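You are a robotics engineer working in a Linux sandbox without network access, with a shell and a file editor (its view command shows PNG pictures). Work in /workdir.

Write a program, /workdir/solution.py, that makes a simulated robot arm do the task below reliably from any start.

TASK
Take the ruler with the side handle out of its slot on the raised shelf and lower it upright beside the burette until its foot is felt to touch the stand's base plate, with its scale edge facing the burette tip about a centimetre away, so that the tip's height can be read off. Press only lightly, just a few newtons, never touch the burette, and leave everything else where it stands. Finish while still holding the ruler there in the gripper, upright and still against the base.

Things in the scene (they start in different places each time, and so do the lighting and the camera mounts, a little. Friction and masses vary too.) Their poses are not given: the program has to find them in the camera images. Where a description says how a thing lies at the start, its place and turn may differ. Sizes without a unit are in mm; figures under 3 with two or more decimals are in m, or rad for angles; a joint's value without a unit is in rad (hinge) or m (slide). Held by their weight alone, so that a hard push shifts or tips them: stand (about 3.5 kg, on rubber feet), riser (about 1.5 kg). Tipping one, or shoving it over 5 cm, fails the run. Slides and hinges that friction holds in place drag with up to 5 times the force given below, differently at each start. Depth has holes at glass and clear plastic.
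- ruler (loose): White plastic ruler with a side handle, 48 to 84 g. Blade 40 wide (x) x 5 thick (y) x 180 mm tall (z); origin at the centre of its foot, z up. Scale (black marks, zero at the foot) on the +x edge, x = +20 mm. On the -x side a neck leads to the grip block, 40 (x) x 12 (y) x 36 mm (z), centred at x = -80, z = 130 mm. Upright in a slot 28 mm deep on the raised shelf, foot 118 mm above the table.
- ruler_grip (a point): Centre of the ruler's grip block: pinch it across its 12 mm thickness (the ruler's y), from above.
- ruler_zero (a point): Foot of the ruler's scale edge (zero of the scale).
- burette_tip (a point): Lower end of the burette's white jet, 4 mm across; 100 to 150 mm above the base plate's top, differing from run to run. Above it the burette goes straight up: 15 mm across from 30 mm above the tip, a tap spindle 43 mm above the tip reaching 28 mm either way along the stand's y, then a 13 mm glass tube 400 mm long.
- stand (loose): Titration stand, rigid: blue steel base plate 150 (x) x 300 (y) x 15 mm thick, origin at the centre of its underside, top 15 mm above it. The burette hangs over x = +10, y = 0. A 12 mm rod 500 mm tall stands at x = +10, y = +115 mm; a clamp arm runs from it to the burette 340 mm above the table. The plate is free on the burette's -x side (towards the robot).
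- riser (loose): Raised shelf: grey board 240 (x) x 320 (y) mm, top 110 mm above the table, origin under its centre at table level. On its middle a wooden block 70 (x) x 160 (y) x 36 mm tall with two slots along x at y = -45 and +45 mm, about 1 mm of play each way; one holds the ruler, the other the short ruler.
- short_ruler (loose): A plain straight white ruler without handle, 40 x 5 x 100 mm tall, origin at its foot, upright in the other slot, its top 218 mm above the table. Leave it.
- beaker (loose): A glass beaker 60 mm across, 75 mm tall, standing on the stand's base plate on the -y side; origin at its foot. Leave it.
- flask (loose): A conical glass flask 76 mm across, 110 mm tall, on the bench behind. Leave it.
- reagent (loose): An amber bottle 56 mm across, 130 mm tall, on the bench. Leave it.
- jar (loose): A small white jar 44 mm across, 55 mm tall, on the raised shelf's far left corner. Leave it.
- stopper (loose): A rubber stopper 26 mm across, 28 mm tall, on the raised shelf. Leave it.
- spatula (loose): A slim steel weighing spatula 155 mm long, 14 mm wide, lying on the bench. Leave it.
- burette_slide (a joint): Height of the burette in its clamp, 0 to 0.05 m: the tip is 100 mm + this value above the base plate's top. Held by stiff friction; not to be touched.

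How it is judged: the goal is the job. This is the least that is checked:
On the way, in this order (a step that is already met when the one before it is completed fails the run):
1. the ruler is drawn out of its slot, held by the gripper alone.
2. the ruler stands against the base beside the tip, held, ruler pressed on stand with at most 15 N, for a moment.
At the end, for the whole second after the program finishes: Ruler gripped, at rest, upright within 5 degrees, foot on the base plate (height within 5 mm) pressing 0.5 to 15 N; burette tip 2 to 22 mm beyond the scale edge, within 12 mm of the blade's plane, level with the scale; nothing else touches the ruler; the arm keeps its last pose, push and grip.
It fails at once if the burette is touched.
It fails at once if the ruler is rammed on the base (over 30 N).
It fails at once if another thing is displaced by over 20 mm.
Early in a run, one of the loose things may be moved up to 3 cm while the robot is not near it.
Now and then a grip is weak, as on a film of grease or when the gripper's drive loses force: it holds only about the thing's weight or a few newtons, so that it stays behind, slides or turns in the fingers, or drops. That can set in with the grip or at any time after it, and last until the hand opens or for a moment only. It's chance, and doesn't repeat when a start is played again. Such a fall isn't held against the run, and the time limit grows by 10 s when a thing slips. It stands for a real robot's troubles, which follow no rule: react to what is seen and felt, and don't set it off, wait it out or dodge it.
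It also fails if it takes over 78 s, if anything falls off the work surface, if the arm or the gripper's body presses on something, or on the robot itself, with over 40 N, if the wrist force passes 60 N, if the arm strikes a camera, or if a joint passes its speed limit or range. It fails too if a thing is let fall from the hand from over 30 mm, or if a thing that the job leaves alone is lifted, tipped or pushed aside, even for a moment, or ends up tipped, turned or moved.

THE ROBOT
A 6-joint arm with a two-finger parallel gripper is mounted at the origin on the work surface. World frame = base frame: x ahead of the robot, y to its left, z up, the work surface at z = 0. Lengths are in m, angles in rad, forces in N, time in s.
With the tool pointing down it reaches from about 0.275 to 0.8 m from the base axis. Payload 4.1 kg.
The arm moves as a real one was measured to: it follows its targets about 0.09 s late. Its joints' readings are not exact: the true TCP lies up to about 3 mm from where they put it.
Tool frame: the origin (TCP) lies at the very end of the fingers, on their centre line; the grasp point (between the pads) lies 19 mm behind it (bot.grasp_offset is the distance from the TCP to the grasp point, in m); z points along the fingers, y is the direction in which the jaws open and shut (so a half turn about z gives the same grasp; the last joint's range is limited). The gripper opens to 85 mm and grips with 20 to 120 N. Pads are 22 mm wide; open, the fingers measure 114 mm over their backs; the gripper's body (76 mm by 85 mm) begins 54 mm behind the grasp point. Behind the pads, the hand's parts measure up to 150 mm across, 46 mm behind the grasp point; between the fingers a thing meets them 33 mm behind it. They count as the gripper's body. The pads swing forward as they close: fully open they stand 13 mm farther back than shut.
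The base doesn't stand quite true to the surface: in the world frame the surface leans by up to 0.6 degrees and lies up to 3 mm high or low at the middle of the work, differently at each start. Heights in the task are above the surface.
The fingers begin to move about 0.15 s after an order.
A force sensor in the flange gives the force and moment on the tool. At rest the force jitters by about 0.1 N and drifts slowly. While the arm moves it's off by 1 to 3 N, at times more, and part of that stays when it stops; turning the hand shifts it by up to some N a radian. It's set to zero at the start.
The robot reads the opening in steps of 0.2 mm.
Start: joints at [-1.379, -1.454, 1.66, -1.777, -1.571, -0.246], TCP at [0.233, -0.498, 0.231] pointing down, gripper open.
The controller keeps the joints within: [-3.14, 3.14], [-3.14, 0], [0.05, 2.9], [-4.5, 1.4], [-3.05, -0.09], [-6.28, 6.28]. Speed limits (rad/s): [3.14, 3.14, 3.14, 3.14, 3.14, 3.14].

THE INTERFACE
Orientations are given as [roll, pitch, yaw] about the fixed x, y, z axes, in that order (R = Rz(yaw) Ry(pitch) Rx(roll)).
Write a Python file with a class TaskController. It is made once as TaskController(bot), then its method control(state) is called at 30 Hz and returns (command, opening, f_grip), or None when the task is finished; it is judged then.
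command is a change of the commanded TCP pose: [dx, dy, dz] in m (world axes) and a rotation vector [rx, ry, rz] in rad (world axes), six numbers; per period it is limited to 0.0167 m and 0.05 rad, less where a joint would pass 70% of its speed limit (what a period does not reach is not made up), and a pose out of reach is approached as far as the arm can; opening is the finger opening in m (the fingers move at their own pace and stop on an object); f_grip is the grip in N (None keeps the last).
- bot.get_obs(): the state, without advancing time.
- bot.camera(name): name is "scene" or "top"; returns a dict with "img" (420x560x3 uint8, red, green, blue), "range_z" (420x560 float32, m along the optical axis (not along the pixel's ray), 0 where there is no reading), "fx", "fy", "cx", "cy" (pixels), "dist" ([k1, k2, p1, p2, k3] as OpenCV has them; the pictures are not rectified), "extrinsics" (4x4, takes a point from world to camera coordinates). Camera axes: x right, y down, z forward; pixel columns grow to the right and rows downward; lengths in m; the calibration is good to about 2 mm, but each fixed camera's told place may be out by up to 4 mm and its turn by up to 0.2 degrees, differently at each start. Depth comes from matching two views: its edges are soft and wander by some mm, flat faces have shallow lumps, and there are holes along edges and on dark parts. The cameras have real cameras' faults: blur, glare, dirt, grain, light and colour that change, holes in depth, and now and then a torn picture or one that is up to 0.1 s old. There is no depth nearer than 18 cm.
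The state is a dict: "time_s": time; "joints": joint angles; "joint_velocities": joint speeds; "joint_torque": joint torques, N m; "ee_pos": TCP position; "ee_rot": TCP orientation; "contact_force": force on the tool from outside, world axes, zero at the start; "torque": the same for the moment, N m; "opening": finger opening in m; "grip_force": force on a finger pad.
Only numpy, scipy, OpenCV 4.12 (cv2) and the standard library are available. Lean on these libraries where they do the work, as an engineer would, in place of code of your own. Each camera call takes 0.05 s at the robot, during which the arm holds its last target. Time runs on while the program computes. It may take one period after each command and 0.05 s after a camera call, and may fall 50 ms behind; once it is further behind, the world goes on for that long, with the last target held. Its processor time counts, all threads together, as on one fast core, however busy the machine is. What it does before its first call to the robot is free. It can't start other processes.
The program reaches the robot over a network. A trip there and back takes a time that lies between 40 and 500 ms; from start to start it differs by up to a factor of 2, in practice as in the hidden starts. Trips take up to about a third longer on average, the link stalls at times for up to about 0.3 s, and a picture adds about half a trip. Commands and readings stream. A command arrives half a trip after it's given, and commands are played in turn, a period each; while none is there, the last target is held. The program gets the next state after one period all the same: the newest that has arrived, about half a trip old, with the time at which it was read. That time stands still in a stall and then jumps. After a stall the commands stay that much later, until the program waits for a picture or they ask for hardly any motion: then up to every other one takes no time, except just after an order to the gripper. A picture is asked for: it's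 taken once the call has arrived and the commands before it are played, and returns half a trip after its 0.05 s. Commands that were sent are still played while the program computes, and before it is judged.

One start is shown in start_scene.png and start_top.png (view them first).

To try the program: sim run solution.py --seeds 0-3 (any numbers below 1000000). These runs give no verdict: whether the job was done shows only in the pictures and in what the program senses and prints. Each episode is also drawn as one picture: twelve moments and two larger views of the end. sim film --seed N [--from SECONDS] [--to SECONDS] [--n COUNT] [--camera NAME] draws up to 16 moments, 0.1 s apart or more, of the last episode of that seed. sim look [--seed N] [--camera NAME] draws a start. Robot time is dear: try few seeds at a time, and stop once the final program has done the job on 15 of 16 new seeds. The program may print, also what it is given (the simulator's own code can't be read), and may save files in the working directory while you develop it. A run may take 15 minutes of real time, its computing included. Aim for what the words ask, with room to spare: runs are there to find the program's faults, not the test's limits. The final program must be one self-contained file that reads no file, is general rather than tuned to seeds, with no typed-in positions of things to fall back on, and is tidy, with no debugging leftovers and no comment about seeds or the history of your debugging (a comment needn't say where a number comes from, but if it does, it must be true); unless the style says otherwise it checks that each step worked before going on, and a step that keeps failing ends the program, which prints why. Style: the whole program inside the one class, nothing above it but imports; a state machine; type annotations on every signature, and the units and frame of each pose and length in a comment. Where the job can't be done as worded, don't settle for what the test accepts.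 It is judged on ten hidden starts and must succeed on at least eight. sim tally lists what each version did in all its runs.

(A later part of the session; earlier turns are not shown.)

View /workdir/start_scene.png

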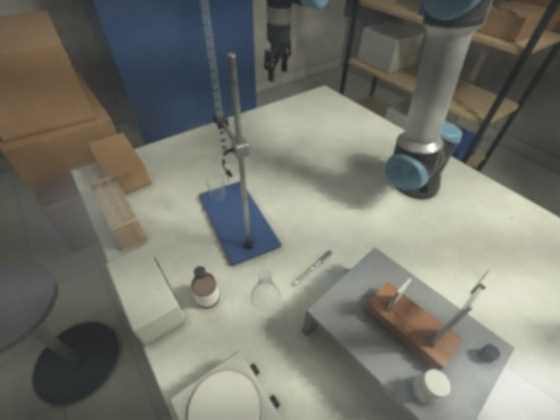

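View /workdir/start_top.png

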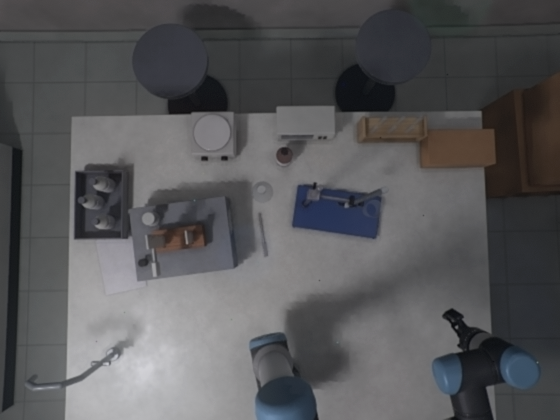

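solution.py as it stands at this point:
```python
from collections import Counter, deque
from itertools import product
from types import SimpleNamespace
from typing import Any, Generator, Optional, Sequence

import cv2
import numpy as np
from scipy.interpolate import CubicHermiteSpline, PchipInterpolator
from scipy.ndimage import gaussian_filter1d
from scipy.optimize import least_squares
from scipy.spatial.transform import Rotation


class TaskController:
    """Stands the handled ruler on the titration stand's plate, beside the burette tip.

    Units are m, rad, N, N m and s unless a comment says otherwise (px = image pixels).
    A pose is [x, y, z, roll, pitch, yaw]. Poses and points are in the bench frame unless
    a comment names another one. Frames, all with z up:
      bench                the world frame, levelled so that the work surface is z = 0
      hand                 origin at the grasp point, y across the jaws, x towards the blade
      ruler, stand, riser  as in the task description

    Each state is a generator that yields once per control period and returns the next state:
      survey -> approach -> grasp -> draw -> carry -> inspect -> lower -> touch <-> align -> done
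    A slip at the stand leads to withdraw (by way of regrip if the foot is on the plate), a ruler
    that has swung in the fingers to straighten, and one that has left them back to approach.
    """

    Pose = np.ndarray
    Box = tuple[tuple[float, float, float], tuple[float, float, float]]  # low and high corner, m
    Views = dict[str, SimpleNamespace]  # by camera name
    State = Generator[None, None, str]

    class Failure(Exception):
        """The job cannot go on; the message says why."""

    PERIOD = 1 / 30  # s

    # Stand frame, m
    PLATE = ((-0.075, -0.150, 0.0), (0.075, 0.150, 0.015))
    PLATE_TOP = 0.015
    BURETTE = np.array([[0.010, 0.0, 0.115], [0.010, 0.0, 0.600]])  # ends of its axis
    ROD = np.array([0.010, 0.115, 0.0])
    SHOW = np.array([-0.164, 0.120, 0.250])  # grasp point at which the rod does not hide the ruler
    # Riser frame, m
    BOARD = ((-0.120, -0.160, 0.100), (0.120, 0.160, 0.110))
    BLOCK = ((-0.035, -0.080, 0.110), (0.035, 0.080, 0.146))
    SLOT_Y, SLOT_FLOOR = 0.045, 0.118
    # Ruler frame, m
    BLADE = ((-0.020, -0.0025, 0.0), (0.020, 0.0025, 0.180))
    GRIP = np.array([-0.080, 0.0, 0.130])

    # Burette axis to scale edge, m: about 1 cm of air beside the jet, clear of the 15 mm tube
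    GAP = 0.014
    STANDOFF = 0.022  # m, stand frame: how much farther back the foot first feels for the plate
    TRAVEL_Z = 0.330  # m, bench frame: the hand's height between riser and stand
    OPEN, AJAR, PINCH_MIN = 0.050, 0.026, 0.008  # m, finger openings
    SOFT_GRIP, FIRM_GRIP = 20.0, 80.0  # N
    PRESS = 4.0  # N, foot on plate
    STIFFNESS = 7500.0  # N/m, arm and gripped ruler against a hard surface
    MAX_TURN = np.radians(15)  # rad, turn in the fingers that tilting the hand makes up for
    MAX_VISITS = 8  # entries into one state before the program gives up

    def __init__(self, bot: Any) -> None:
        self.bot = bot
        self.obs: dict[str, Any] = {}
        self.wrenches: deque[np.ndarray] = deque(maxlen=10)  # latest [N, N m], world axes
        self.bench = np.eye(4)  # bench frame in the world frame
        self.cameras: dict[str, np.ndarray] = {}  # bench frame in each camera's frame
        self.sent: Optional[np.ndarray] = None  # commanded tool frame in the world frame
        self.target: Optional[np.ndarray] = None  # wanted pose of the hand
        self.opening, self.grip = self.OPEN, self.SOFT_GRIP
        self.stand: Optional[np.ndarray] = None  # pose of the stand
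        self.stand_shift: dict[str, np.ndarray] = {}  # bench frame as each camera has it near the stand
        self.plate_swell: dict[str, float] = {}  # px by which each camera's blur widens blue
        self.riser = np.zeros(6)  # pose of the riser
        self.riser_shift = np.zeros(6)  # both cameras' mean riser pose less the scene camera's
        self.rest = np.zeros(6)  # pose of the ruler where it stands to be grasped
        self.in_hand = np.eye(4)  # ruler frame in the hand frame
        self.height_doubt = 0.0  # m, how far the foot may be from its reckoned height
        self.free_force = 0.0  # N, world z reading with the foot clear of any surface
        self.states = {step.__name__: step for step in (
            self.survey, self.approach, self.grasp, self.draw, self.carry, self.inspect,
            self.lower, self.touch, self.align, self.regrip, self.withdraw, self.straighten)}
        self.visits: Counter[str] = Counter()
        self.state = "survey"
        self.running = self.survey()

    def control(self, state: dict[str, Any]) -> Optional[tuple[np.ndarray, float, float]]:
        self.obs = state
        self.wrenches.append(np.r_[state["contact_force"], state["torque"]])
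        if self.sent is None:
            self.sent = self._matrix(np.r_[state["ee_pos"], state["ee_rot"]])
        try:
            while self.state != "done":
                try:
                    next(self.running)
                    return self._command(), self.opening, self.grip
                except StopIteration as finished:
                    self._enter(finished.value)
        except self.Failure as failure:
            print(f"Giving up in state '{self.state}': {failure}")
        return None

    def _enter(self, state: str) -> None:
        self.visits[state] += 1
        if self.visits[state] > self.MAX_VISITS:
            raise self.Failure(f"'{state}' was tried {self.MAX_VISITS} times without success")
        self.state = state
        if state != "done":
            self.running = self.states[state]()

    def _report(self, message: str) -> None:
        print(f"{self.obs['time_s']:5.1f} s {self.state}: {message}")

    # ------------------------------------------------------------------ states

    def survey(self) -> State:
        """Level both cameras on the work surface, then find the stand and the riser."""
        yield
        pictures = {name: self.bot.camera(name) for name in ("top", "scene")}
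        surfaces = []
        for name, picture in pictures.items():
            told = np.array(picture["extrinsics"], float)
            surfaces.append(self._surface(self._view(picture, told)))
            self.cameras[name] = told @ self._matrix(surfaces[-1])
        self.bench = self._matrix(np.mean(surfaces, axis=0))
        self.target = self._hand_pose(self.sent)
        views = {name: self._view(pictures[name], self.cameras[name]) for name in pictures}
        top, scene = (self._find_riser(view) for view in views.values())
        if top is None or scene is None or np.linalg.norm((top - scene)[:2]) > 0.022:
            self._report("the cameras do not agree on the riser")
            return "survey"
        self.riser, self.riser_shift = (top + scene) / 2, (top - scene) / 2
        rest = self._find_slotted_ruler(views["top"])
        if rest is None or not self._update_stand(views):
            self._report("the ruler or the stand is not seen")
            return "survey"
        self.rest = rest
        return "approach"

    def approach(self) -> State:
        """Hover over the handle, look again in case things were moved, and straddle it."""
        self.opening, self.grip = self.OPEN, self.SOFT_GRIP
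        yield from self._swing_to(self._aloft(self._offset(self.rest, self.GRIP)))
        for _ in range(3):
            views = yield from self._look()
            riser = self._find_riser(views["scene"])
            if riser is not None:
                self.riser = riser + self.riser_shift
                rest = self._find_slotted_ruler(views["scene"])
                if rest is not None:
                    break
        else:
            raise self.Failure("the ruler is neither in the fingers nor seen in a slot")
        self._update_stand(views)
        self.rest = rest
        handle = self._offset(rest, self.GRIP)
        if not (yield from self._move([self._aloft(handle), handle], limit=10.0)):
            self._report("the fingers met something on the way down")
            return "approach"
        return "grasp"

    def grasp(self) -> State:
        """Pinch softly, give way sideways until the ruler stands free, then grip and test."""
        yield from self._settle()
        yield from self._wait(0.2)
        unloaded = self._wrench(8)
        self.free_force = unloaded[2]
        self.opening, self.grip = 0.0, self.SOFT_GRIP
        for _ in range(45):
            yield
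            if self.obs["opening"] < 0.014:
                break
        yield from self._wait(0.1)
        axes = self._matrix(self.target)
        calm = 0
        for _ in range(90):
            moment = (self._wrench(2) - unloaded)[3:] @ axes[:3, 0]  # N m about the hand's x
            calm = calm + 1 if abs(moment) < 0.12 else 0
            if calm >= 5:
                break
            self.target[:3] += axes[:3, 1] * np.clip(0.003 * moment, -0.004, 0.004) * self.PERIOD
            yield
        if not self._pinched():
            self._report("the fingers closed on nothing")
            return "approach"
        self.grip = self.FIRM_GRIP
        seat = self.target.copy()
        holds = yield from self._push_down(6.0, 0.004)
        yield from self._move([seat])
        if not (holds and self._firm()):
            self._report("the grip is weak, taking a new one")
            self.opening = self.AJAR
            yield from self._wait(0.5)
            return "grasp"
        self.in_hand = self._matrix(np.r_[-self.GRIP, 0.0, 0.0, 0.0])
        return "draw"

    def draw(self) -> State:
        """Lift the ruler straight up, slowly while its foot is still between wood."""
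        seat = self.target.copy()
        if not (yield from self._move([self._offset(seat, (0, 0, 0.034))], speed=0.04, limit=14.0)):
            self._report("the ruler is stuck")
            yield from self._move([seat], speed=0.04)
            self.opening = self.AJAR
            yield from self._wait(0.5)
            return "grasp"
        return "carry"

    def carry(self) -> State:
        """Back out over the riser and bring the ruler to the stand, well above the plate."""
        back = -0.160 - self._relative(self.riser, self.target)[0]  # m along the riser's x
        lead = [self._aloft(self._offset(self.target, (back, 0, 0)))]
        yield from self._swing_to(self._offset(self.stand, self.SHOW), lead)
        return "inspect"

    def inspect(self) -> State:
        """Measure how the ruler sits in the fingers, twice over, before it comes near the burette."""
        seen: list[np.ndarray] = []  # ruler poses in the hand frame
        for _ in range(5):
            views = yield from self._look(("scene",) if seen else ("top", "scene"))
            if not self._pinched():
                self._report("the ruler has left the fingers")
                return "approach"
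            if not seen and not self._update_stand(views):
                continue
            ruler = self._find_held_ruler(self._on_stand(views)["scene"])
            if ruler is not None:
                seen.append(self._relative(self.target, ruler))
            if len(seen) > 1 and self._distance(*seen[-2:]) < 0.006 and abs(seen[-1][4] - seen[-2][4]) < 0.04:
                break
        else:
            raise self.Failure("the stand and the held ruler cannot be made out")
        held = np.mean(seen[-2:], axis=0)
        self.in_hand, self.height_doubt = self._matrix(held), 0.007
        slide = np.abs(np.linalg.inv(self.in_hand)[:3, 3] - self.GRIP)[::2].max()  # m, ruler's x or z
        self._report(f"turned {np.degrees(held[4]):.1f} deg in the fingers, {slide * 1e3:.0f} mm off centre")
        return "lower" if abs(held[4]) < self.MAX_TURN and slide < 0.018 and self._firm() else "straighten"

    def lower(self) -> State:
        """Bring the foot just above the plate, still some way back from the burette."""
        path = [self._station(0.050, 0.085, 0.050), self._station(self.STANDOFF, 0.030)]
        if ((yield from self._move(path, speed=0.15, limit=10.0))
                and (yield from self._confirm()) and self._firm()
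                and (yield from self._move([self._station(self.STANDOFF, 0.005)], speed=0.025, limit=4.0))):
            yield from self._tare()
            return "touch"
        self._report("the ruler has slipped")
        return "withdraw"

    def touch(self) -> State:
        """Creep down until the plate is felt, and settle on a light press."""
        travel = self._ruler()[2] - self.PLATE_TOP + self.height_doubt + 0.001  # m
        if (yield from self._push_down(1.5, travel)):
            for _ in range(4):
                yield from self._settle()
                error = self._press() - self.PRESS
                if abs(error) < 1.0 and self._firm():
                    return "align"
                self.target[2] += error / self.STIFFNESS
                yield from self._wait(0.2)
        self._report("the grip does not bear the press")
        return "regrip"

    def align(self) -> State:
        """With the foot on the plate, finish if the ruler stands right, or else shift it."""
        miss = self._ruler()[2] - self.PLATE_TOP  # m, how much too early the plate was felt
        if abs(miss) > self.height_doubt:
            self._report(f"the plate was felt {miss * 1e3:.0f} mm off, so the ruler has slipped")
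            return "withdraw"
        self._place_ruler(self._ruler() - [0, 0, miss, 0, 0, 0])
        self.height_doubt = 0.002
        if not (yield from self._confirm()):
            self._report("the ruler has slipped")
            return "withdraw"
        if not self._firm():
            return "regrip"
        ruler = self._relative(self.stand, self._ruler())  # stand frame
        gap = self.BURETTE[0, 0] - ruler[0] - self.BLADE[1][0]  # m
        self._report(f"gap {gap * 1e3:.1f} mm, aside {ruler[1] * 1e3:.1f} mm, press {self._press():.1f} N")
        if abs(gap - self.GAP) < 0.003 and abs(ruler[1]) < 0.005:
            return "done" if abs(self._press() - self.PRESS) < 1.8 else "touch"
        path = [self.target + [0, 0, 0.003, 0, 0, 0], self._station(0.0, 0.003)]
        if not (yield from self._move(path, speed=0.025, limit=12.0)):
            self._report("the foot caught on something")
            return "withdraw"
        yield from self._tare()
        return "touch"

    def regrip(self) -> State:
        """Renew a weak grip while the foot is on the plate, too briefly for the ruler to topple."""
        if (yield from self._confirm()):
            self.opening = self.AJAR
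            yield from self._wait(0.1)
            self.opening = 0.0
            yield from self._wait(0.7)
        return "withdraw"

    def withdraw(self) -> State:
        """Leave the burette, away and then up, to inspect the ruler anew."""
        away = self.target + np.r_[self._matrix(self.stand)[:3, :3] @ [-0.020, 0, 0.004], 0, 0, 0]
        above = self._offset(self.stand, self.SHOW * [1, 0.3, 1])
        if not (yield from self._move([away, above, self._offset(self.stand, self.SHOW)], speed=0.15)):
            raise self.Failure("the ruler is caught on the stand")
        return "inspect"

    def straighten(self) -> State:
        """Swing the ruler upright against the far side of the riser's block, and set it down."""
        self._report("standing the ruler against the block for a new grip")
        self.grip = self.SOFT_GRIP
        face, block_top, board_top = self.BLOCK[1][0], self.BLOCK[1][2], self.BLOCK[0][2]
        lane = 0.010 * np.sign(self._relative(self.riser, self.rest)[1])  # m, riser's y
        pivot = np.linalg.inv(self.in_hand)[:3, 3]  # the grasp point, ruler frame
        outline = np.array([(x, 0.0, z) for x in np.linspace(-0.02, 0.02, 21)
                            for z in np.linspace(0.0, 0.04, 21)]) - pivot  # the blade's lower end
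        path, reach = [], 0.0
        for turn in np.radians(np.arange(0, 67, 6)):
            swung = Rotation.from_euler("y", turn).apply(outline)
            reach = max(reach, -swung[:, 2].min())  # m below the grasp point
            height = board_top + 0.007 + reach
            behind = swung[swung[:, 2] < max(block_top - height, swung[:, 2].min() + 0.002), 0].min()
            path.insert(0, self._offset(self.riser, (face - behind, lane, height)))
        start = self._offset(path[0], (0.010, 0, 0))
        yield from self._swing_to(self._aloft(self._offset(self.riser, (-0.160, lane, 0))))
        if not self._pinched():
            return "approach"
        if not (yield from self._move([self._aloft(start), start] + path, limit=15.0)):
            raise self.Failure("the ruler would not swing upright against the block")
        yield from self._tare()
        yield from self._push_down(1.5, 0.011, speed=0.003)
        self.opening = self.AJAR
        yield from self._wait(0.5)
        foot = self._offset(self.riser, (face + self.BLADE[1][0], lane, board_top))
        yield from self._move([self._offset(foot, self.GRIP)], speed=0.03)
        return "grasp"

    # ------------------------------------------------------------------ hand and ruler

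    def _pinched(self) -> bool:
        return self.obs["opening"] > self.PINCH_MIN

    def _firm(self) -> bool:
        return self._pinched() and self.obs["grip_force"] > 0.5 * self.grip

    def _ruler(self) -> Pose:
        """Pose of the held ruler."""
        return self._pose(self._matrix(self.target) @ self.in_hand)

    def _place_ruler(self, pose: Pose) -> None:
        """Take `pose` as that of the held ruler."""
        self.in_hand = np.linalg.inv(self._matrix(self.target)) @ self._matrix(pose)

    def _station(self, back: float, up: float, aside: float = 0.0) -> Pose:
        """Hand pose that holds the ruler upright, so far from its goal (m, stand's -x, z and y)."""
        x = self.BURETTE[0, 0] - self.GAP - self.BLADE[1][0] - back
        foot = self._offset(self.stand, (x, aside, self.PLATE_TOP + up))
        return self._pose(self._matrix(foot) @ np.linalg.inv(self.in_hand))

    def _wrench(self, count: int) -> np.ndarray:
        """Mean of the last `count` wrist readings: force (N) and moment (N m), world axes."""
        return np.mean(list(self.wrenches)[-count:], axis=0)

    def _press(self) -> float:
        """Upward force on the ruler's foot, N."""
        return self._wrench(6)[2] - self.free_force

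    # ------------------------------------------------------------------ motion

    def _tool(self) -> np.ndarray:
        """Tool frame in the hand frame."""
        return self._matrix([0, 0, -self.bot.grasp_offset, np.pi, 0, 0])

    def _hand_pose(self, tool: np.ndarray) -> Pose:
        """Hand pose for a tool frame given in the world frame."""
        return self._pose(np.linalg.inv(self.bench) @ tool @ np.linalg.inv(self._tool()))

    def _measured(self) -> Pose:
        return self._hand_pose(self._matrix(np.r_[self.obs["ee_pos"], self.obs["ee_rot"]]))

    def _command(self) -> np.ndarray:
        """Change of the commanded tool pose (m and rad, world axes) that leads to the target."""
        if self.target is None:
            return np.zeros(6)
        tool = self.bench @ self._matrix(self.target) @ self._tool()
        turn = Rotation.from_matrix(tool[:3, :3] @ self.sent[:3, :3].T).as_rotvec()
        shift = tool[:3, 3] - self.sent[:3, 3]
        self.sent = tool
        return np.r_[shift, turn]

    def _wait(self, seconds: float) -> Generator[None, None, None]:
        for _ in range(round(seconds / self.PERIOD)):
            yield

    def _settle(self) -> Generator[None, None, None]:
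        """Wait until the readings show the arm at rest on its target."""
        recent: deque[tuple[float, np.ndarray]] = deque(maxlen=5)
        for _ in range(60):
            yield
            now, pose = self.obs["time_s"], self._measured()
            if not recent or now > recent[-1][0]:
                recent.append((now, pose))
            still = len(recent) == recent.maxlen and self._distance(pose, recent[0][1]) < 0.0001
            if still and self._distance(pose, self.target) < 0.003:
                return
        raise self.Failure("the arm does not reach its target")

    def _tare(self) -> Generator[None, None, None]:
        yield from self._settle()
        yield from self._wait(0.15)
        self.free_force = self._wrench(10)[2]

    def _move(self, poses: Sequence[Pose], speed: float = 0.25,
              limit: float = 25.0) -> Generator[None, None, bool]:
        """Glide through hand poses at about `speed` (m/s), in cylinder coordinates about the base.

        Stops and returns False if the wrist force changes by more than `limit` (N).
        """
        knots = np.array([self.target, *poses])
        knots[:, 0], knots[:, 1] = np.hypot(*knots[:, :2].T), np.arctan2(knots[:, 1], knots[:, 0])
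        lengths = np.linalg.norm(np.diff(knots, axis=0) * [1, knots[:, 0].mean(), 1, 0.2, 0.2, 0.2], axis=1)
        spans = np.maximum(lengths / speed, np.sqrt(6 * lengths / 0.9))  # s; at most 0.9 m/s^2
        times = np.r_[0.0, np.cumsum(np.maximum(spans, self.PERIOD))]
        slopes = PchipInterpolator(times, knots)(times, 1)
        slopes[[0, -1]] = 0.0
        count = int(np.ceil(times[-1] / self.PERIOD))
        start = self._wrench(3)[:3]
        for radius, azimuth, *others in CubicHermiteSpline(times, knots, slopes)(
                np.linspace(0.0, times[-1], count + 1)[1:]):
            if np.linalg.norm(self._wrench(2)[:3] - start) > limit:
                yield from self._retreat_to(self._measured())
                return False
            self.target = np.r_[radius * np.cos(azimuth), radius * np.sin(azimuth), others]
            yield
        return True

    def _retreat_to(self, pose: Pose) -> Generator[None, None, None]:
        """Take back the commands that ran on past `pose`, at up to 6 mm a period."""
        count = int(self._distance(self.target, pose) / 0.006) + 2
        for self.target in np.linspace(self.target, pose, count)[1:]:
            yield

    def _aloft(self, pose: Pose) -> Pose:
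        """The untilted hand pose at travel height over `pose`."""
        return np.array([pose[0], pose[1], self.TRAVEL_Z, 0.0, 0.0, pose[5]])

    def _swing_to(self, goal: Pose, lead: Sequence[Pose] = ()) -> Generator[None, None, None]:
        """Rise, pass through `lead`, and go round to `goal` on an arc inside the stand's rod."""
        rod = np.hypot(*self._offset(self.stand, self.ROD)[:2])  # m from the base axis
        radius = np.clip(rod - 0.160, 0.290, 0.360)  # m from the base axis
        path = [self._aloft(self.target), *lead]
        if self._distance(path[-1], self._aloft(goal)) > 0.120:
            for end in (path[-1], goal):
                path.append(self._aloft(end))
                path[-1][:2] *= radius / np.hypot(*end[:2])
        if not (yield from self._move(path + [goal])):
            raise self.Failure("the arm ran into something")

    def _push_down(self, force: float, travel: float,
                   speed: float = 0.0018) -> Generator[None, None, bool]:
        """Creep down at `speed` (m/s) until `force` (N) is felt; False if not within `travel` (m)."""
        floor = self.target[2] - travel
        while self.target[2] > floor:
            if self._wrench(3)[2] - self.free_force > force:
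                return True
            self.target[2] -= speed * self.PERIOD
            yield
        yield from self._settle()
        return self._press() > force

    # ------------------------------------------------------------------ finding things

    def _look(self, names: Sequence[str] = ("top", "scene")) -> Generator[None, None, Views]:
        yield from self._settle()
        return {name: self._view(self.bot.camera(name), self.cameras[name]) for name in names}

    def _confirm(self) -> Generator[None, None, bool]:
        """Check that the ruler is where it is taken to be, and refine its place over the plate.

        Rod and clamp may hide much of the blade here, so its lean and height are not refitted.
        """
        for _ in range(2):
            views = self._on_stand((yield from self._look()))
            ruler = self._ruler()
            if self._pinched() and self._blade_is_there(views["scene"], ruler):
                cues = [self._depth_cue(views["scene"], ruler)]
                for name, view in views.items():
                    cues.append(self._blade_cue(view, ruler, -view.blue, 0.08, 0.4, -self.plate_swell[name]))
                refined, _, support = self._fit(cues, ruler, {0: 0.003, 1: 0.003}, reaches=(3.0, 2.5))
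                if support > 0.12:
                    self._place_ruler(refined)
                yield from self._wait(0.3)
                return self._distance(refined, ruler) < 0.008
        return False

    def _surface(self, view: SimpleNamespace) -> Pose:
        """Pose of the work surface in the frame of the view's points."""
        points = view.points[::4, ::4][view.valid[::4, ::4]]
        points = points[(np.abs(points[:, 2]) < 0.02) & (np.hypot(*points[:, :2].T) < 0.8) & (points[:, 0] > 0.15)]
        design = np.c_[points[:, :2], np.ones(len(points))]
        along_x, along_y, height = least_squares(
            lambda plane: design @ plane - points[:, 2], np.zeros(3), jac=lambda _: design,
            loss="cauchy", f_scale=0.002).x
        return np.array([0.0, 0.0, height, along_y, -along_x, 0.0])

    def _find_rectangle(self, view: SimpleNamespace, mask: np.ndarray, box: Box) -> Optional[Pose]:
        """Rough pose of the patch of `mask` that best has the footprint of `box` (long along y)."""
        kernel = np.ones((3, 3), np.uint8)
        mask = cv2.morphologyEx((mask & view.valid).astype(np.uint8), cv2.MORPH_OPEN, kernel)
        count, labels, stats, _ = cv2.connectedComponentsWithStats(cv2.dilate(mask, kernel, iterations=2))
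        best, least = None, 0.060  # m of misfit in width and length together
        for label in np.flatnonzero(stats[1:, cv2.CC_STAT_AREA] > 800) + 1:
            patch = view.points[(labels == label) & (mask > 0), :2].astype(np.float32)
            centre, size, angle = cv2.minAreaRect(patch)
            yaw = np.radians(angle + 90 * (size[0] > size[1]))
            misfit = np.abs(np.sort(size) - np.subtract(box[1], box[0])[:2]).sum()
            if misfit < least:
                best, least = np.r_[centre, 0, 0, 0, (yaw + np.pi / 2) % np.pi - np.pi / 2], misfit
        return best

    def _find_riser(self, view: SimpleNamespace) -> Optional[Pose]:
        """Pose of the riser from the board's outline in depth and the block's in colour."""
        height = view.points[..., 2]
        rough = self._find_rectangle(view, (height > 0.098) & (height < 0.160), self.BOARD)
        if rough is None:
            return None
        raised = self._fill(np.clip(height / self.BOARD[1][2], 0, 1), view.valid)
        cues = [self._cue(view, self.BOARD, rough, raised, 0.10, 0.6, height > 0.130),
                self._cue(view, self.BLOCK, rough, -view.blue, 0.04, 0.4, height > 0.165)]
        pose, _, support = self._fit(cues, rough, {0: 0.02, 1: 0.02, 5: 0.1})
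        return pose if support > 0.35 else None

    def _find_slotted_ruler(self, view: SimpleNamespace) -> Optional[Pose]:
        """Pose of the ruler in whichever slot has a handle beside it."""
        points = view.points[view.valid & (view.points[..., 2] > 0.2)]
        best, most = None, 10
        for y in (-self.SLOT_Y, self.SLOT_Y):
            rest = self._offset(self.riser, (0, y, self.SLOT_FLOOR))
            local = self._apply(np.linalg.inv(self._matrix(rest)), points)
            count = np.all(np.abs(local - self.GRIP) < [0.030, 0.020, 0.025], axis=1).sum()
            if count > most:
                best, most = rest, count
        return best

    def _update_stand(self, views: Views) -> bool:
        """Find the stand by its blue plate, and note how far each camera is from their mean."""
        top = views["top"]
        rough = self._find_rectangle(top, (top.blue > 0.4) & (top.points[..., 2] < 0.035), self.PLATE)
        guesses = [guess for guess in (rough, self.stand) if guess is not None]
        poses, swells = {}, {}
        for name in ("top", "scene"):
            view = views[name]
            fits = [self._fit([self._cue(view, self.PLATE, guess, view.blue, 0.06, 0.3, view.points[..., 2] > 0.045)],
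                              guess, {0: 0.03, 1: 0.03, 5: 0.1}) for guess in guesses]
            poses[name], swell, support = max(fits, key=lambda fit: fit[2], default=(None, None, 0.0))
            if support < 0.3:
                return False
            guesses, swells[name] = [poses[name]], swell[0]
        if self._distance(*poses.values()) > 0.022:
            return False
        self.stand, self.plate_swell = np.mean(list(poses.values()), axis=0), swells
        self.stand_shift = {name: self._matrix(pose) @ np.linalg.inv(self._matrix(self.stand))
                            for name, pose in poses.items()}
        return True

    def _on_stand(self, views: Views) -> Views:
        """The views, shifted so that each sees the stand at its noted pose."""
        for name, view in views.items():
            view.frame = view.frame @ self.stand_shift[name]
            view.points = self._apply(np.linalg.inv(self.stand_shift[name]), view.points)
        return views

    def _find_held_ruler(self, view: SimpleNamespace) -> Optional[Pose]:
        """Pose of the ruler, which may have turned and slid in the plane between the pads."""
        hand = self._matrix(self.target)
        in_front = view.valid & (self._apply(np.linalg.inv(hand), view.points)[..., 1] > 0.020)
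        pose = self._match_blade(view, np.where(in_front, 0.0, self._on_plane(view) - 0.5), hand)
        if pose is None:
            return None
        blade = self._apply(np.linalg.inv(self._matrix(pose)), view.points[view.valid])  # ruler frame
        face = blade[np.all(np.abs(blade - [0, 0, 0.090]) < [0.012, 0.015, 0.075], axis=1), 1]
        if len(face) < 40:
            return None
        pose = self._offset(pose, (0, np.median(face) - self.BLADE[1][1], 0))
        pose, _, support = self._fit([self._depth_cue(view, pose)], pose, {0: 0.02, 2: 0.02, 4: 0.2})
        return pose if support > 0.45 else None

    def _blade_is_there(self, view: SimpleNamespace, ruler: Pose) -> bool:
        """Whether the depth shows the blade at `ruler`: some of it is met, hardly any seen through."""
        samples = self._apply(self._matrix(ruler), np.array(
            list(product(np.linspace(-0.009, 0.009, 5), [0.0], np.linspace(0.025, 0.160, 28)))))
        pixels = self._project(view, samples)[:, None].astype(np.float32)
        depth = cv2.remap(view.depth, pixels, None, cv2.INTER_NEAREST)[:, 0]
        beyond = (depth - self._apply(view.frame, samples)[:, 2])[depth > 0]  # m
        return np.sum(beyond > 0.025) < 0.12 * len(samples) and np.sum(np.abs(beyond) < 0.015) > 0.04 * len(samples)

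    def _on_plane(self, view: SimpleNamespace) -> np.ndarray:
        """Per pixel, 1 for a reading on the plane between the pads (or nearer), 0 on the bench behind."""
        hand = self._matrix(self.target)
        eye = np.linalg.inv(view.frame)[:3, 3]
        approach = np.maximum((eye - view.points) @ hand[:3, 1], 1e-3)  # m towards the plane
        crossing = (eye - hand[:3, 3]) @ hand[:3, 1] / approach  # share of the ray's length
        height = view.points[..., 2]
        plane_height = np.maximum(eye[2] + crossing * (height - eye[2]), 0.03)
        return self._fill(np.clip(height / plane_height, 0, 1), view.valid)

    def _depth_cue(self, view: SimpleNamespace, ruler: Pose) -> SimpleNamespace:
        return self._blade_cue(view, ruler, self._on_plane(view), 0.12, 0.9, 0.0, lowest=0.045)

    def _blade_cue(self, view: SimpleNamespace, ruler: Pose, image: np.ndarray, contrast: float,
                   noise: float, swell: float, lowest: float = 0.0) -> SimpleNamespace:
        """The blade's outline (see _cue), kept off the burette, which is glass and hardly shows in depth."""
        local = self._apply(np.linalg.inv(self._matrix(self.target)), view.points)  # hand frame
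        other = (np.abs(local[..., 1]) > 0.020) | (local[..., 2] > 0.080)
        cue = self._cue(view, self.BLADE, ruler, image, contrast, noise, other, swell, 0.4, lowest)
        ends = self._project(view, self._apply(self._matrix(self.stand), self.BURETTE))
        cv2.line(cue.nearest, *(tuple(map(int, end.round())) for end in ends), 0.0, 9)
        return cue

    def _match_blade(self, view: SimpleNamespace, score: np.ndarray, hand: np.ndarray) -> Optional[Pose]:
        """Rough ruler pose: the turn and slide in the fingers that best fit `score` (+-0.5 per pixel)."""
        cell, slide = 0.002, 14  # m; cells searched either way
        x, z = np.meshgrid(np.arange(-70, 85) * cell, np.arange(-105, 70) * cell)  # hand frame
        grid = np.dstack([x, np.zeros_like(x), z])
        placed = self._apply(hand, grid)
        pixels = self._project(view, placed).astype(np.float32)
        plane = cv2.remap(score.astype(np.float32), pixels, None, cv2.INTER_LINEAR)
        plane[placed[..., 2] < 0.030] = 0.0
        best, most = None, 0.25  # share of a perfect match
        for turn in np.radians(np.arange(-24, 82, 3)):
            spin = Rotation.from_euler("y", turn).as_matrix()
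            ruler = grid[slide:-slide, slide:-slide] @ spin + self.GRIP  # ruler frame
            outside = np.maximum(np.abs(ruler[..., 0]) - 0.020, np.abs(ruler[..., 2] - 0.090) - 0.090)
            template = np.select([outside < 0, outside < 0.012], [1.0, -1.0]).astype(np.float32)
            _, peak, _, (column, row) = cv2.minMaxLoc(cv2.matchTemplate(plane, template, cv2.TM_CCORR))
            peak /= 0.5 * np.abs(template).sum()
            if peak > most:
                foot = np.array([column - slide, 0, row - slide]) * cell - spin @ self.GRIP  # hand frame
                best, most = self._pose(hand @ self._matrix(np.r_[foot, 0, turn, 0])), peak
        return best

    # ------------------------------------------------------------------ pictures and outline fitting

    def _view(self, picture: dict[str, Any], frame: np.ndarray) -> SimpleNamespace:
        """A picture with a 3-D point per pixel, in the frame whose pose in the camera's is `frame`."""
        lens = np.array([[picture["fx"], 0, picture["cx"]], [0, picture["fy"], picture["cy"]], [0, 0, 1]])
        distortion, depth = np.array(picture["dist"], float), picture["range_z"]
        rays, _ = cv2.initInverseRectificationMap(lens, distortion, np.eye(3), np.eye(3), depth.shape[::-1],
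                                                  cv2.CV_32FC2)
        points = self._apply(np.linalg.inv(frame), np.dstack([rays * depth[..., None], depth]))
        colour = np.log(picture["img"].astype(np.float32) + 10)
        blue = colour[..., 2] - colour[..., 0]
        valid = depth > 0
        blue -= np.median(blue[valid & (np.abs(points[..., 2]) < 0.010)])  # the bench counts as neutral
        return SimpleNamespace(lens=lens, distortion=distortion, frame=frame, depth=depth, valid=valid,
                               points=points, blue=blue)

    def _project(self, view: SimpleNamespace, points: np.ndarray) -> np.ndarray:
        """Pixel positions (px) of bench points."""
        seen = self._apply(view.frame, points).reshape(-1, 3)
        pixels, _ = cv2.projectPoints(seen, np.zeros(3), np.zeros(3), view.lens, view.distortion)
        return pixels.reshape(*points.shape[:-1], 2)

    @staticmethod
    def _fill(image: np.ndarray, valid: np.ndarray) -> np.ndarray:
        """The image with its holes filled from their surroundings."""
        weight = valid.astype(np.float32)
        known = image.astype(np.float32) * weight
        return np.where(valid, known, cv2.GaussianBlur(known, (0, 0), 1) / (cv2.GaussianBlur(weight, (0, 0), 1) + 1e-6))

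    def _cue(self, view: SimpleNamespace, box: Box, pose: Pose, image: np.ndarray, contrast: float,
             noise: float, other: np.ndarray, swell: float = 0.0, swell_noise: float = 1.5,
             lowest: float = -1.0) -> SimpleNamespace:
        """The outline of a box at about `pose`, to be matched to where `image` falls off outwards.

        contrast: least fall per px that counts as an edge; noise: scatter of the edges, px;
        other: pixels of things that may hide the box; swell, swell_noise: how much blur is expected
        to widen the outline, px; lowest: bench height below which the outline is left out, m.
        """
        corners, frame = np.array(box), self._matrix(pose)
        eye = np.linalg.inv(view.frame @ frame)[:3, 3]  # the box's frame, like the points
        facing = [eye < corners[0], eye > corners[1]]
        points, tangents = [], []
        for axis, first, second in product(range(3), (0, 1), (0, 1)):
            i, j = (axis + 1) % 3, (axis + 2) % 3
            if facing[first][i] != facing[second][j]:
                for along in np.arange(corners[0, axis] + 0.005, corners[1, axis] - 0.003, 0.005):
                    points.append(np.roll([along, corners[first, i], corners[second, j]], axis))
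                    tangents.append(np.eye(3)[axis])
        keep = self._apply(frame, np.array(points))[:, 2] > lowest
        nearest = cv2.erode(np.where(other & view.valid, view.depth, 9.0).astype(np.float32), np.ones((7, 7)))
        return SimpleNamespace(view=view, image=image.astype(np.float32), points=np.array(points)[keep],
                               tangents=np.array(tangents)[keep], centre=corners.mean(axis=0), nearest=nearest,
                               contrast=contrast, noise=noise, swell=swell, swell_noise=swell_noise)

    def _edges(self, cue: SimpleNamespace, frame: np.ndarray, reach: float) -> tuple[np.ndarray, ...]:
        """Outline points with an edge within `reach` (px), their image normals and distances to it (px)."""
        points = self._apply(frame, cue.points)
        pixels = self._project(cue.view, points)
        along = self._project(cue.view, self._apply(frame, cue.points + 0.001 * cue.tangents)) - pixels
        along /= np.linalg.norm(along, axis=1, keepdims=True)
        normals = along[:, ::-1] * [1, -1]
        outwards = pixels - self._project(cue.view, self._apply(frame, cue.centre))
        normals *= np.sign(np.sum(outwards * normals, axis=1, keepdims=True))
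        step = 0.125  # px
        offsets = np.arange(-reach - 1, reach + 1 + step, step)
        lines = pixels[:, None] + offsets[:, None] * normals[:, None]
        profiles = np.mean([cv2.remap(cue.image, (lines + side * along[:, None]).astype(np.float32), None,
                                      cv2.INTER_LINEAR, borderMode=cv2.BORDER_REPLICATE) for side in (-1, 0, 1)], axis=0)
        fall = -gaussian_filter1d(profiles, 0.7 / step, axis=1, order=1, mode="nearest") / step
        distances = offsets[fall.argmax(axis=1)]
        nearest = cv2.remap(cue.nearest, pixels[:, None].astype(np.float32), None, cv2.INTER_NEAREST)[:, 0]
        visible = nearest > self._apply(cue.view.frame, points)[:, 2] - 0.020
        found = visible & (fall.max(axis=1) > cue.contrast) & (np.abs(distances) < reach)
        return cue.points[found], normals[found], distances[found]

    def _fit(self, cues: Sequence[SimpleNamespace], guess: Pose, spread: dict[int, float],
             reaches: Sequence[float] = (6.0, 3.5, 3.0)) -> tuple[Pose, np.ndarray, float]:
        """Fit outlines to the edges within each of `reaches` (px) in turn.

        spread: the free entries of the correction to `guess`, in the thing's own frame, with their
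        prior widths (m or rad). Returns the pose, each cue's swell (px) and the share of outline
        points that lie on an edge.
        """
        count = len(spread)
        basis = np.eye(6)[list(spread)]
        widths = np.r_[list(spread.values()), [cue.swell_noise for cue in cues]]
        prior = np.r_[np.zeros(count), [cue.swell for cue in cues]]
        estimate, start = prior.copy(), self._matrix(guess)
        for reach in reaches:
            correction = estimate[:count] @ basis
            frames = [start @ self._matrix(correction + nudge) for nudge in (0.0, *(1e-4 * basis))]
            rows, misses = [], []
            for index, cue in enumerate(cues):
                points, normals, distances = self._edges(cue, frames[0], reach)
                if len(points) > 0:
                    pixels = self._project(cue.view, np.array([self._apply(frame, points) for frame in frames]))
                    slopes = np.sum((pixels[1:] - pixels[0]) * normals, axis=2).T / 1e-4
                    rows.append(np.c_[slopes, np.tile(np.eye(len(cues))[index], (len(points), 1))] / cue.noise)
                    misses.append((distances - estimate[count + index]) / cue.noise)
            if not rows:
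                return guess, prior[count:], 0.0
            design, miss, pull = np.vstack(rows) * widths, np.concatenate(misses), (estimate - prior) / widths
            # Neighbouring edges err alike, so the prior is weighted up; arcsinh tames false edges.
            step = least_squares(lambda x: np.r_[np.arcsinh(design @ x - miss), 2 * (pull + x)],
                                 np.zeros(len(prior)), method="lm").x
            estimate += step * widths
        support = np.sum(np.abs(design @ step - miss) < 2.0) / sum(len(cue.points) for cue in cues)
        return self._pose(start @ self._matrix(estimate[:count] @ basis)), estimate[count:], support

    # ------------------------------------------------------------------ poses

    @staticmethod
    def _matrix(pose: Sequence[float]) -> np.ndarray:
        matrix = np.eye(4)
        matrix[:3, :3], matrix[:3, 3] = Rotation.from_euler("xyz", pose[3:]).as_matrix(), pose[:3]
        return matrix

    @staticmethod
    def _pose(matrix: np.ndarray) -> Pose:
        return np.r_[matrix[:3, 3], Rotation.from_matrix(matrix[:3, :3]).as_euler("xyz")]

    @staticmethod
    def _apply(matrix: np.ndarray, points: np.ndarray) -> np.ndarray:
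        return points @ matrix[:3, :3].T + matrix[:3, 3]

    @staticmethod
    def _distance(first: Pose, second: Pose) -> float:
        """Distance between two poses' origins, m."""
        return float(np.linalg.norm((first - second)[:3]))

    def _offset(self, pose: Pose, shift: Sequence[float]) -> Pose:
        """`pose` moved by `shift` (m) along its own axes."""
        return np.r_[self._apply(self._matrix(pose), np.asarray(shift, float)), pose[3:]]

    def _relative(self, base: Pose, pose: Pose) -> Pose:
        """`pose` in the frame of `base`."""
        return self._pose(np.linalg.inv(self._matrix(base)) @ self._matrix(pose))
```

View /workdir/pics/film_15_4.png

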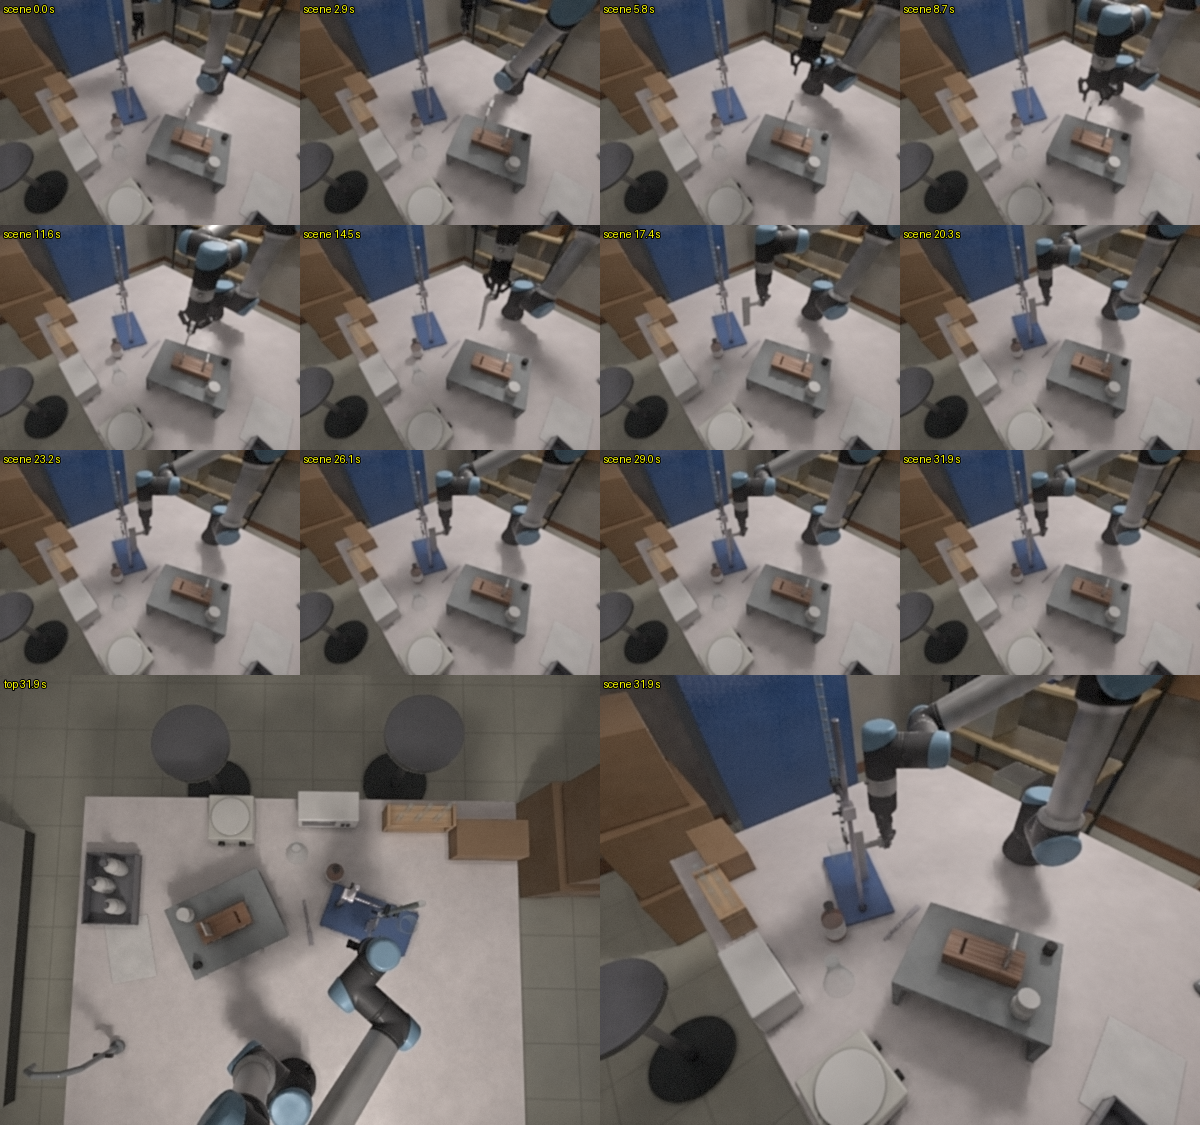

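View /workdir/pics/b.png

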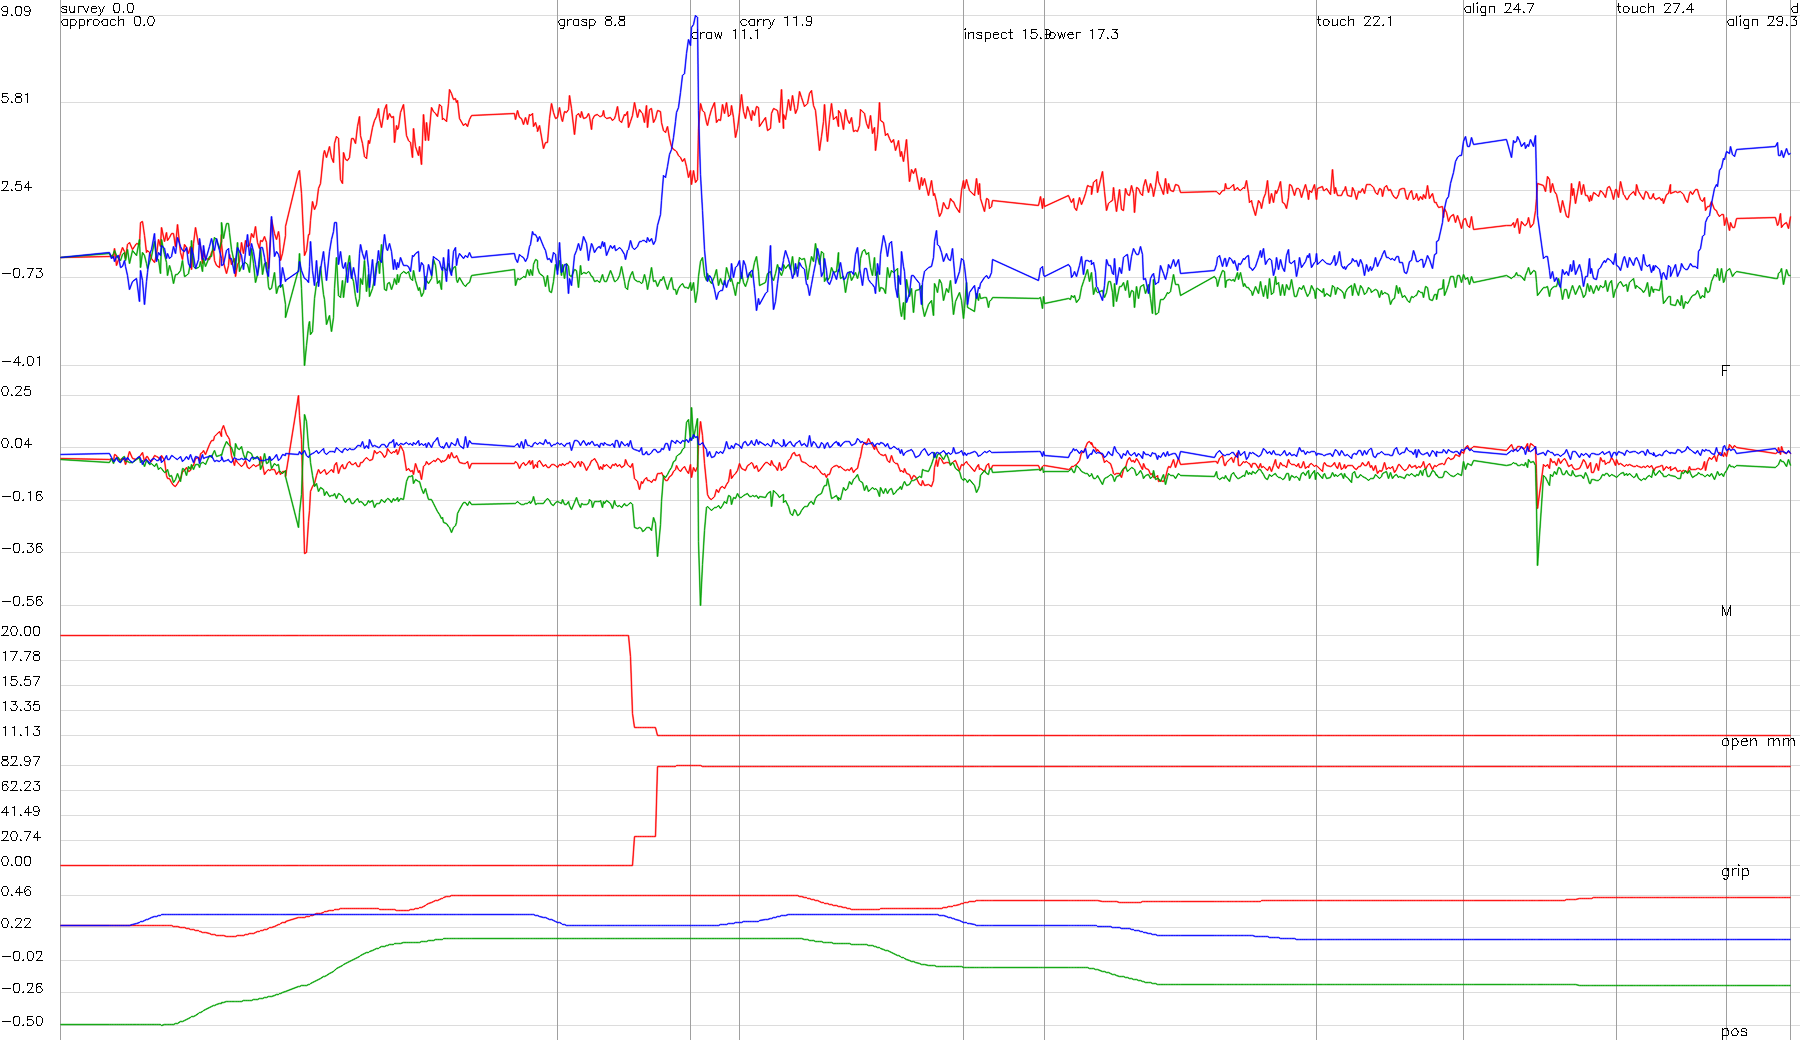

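```bash
cd /workdir; python3 - <<'E'
s=open('solution.py').read()
a='''        yield from self._move([seat])
        if not (holds'''
assert a in s
s=s.replace(a,'''        yield from self._move([seat])
        yield from self._settle()
        if not (holds''')
open('solution.py','w').write(s)
E
cat > inj1.py <<'E'

class Inj(Logged):
    done1=False
    def draw(s):
        for o in np.arange(.0113,.01225,.00005):
            s.opening=o;yield from s._wait(.5);print('%.5f %.1f %.4f'%(o,s.obs['grip_force'],s.obs['opening']),end='; ')
        s.opening=0;yield from s._wait(.6)
        return (yield from super().draw())
    def align(s):
        if not s.done1: s.done1=True;return 'regrip'
        return (yield from super().align())
TaskController=Inj
E
cat solution.py tail_log.py inj1.py > dev.py; sim run dev.py --seeds 3 | grep -v support
```

```text
seed 3: ran (56.31 s, 0.76 s of it while the program computed)
  peaks (forces smoothed over 0.04 s; joint_speed as a share of its limit): {'wrist_N': 9.66, 'joint_speed': 0.26}
  printed:
      0.0 -> approach
      8.8 -> grasp
      12.1 -> draw
    0.01130 44.9 0.0116; 0.01135 41.7 0.0116; 0.01140 38.5 0.0116; 0.01145 35.4 0.0116; 0.01150 32.3 0.0116; 0.01155 29.2 0.0118; 0.01160 26.2 0.0118; 0.01165 23.3 0.0118; 0.01170 20.5 0.0118; 0.01175 17.4 0.0118; 0.01180 14.6 0.0118; 0.01185 11.4 0.0120; 0.01190 8.7 0.0120; 0.01195 6.2 0.0120; 0.01200 4.1 0.0120; 0.01205 2.4 0.0120; 0.01210 1.2 0.0122; 0.01215 0.3 0.0122; 0.01220 0.0 0.0122; 0.01225 0.0 0.0122;   23.5 -> carry
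      28.1 -> inspect
         ruler/stand [-86.1 119.4 122.1] in hand [  77.9   -0.5 -127.9] 0.9 hand z 250.0
         ruler/stand [-85.2 118.7 120.8] in hand [  78.9   -1.2 -129.2] 0.2 hand z 250.0
     29.4 s inspect: turned 0.5 deg in the fingers, 2 mm off centre
      29.4 -> lower
         place [0.2 0.3 0. ]
      34.0 -> touch
      36.6 -> align
      36.6 -> regrip
         place [ 1.2 -0.2  0. ]
      38.4 -> withdraw
      40.4 -> inspect
         ruler/stand [-84.7 119.2 120.5] in hand [  79.2   -0.9 -129.5] 0.3 hand z 250.0
         ruler/stand [-86.1 118.9 119.7] in hand [  77.8   -1.2 -130.3] 0.7 hand z 250.0
     41.6 s inspect: turned 0.5 deg in the fingers, 1 mm off centre
      41.6 -> lower
         place [ 0.8 -0.   0. ]
      46.1 -> touch
      49.7 -> align
         place [0.  0.  0.9]
         place [0.6 0.  0. ]
     50.5 s align: gap 35.4 mm, aside 0.0 mm, press 5.1 N
      52.1 -> touch
      54.0 -> align
         place [0. 0. 0.]
         place [-0.8 -0.8  0. ]
     54.9 s align: gap 14.8 mm, aside -0.8 mm, press 5.3 N
      54.9 -> done
    /workdir/d/r2966739.pkl stand [ 0.525 -0.232  0.     0.     0.    -0.022] riser [0.566 0.246 0.    0.    0.    0.179]
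seed 3 drawn, picture: /workdir/pics/film_16_3.png
1 run
```

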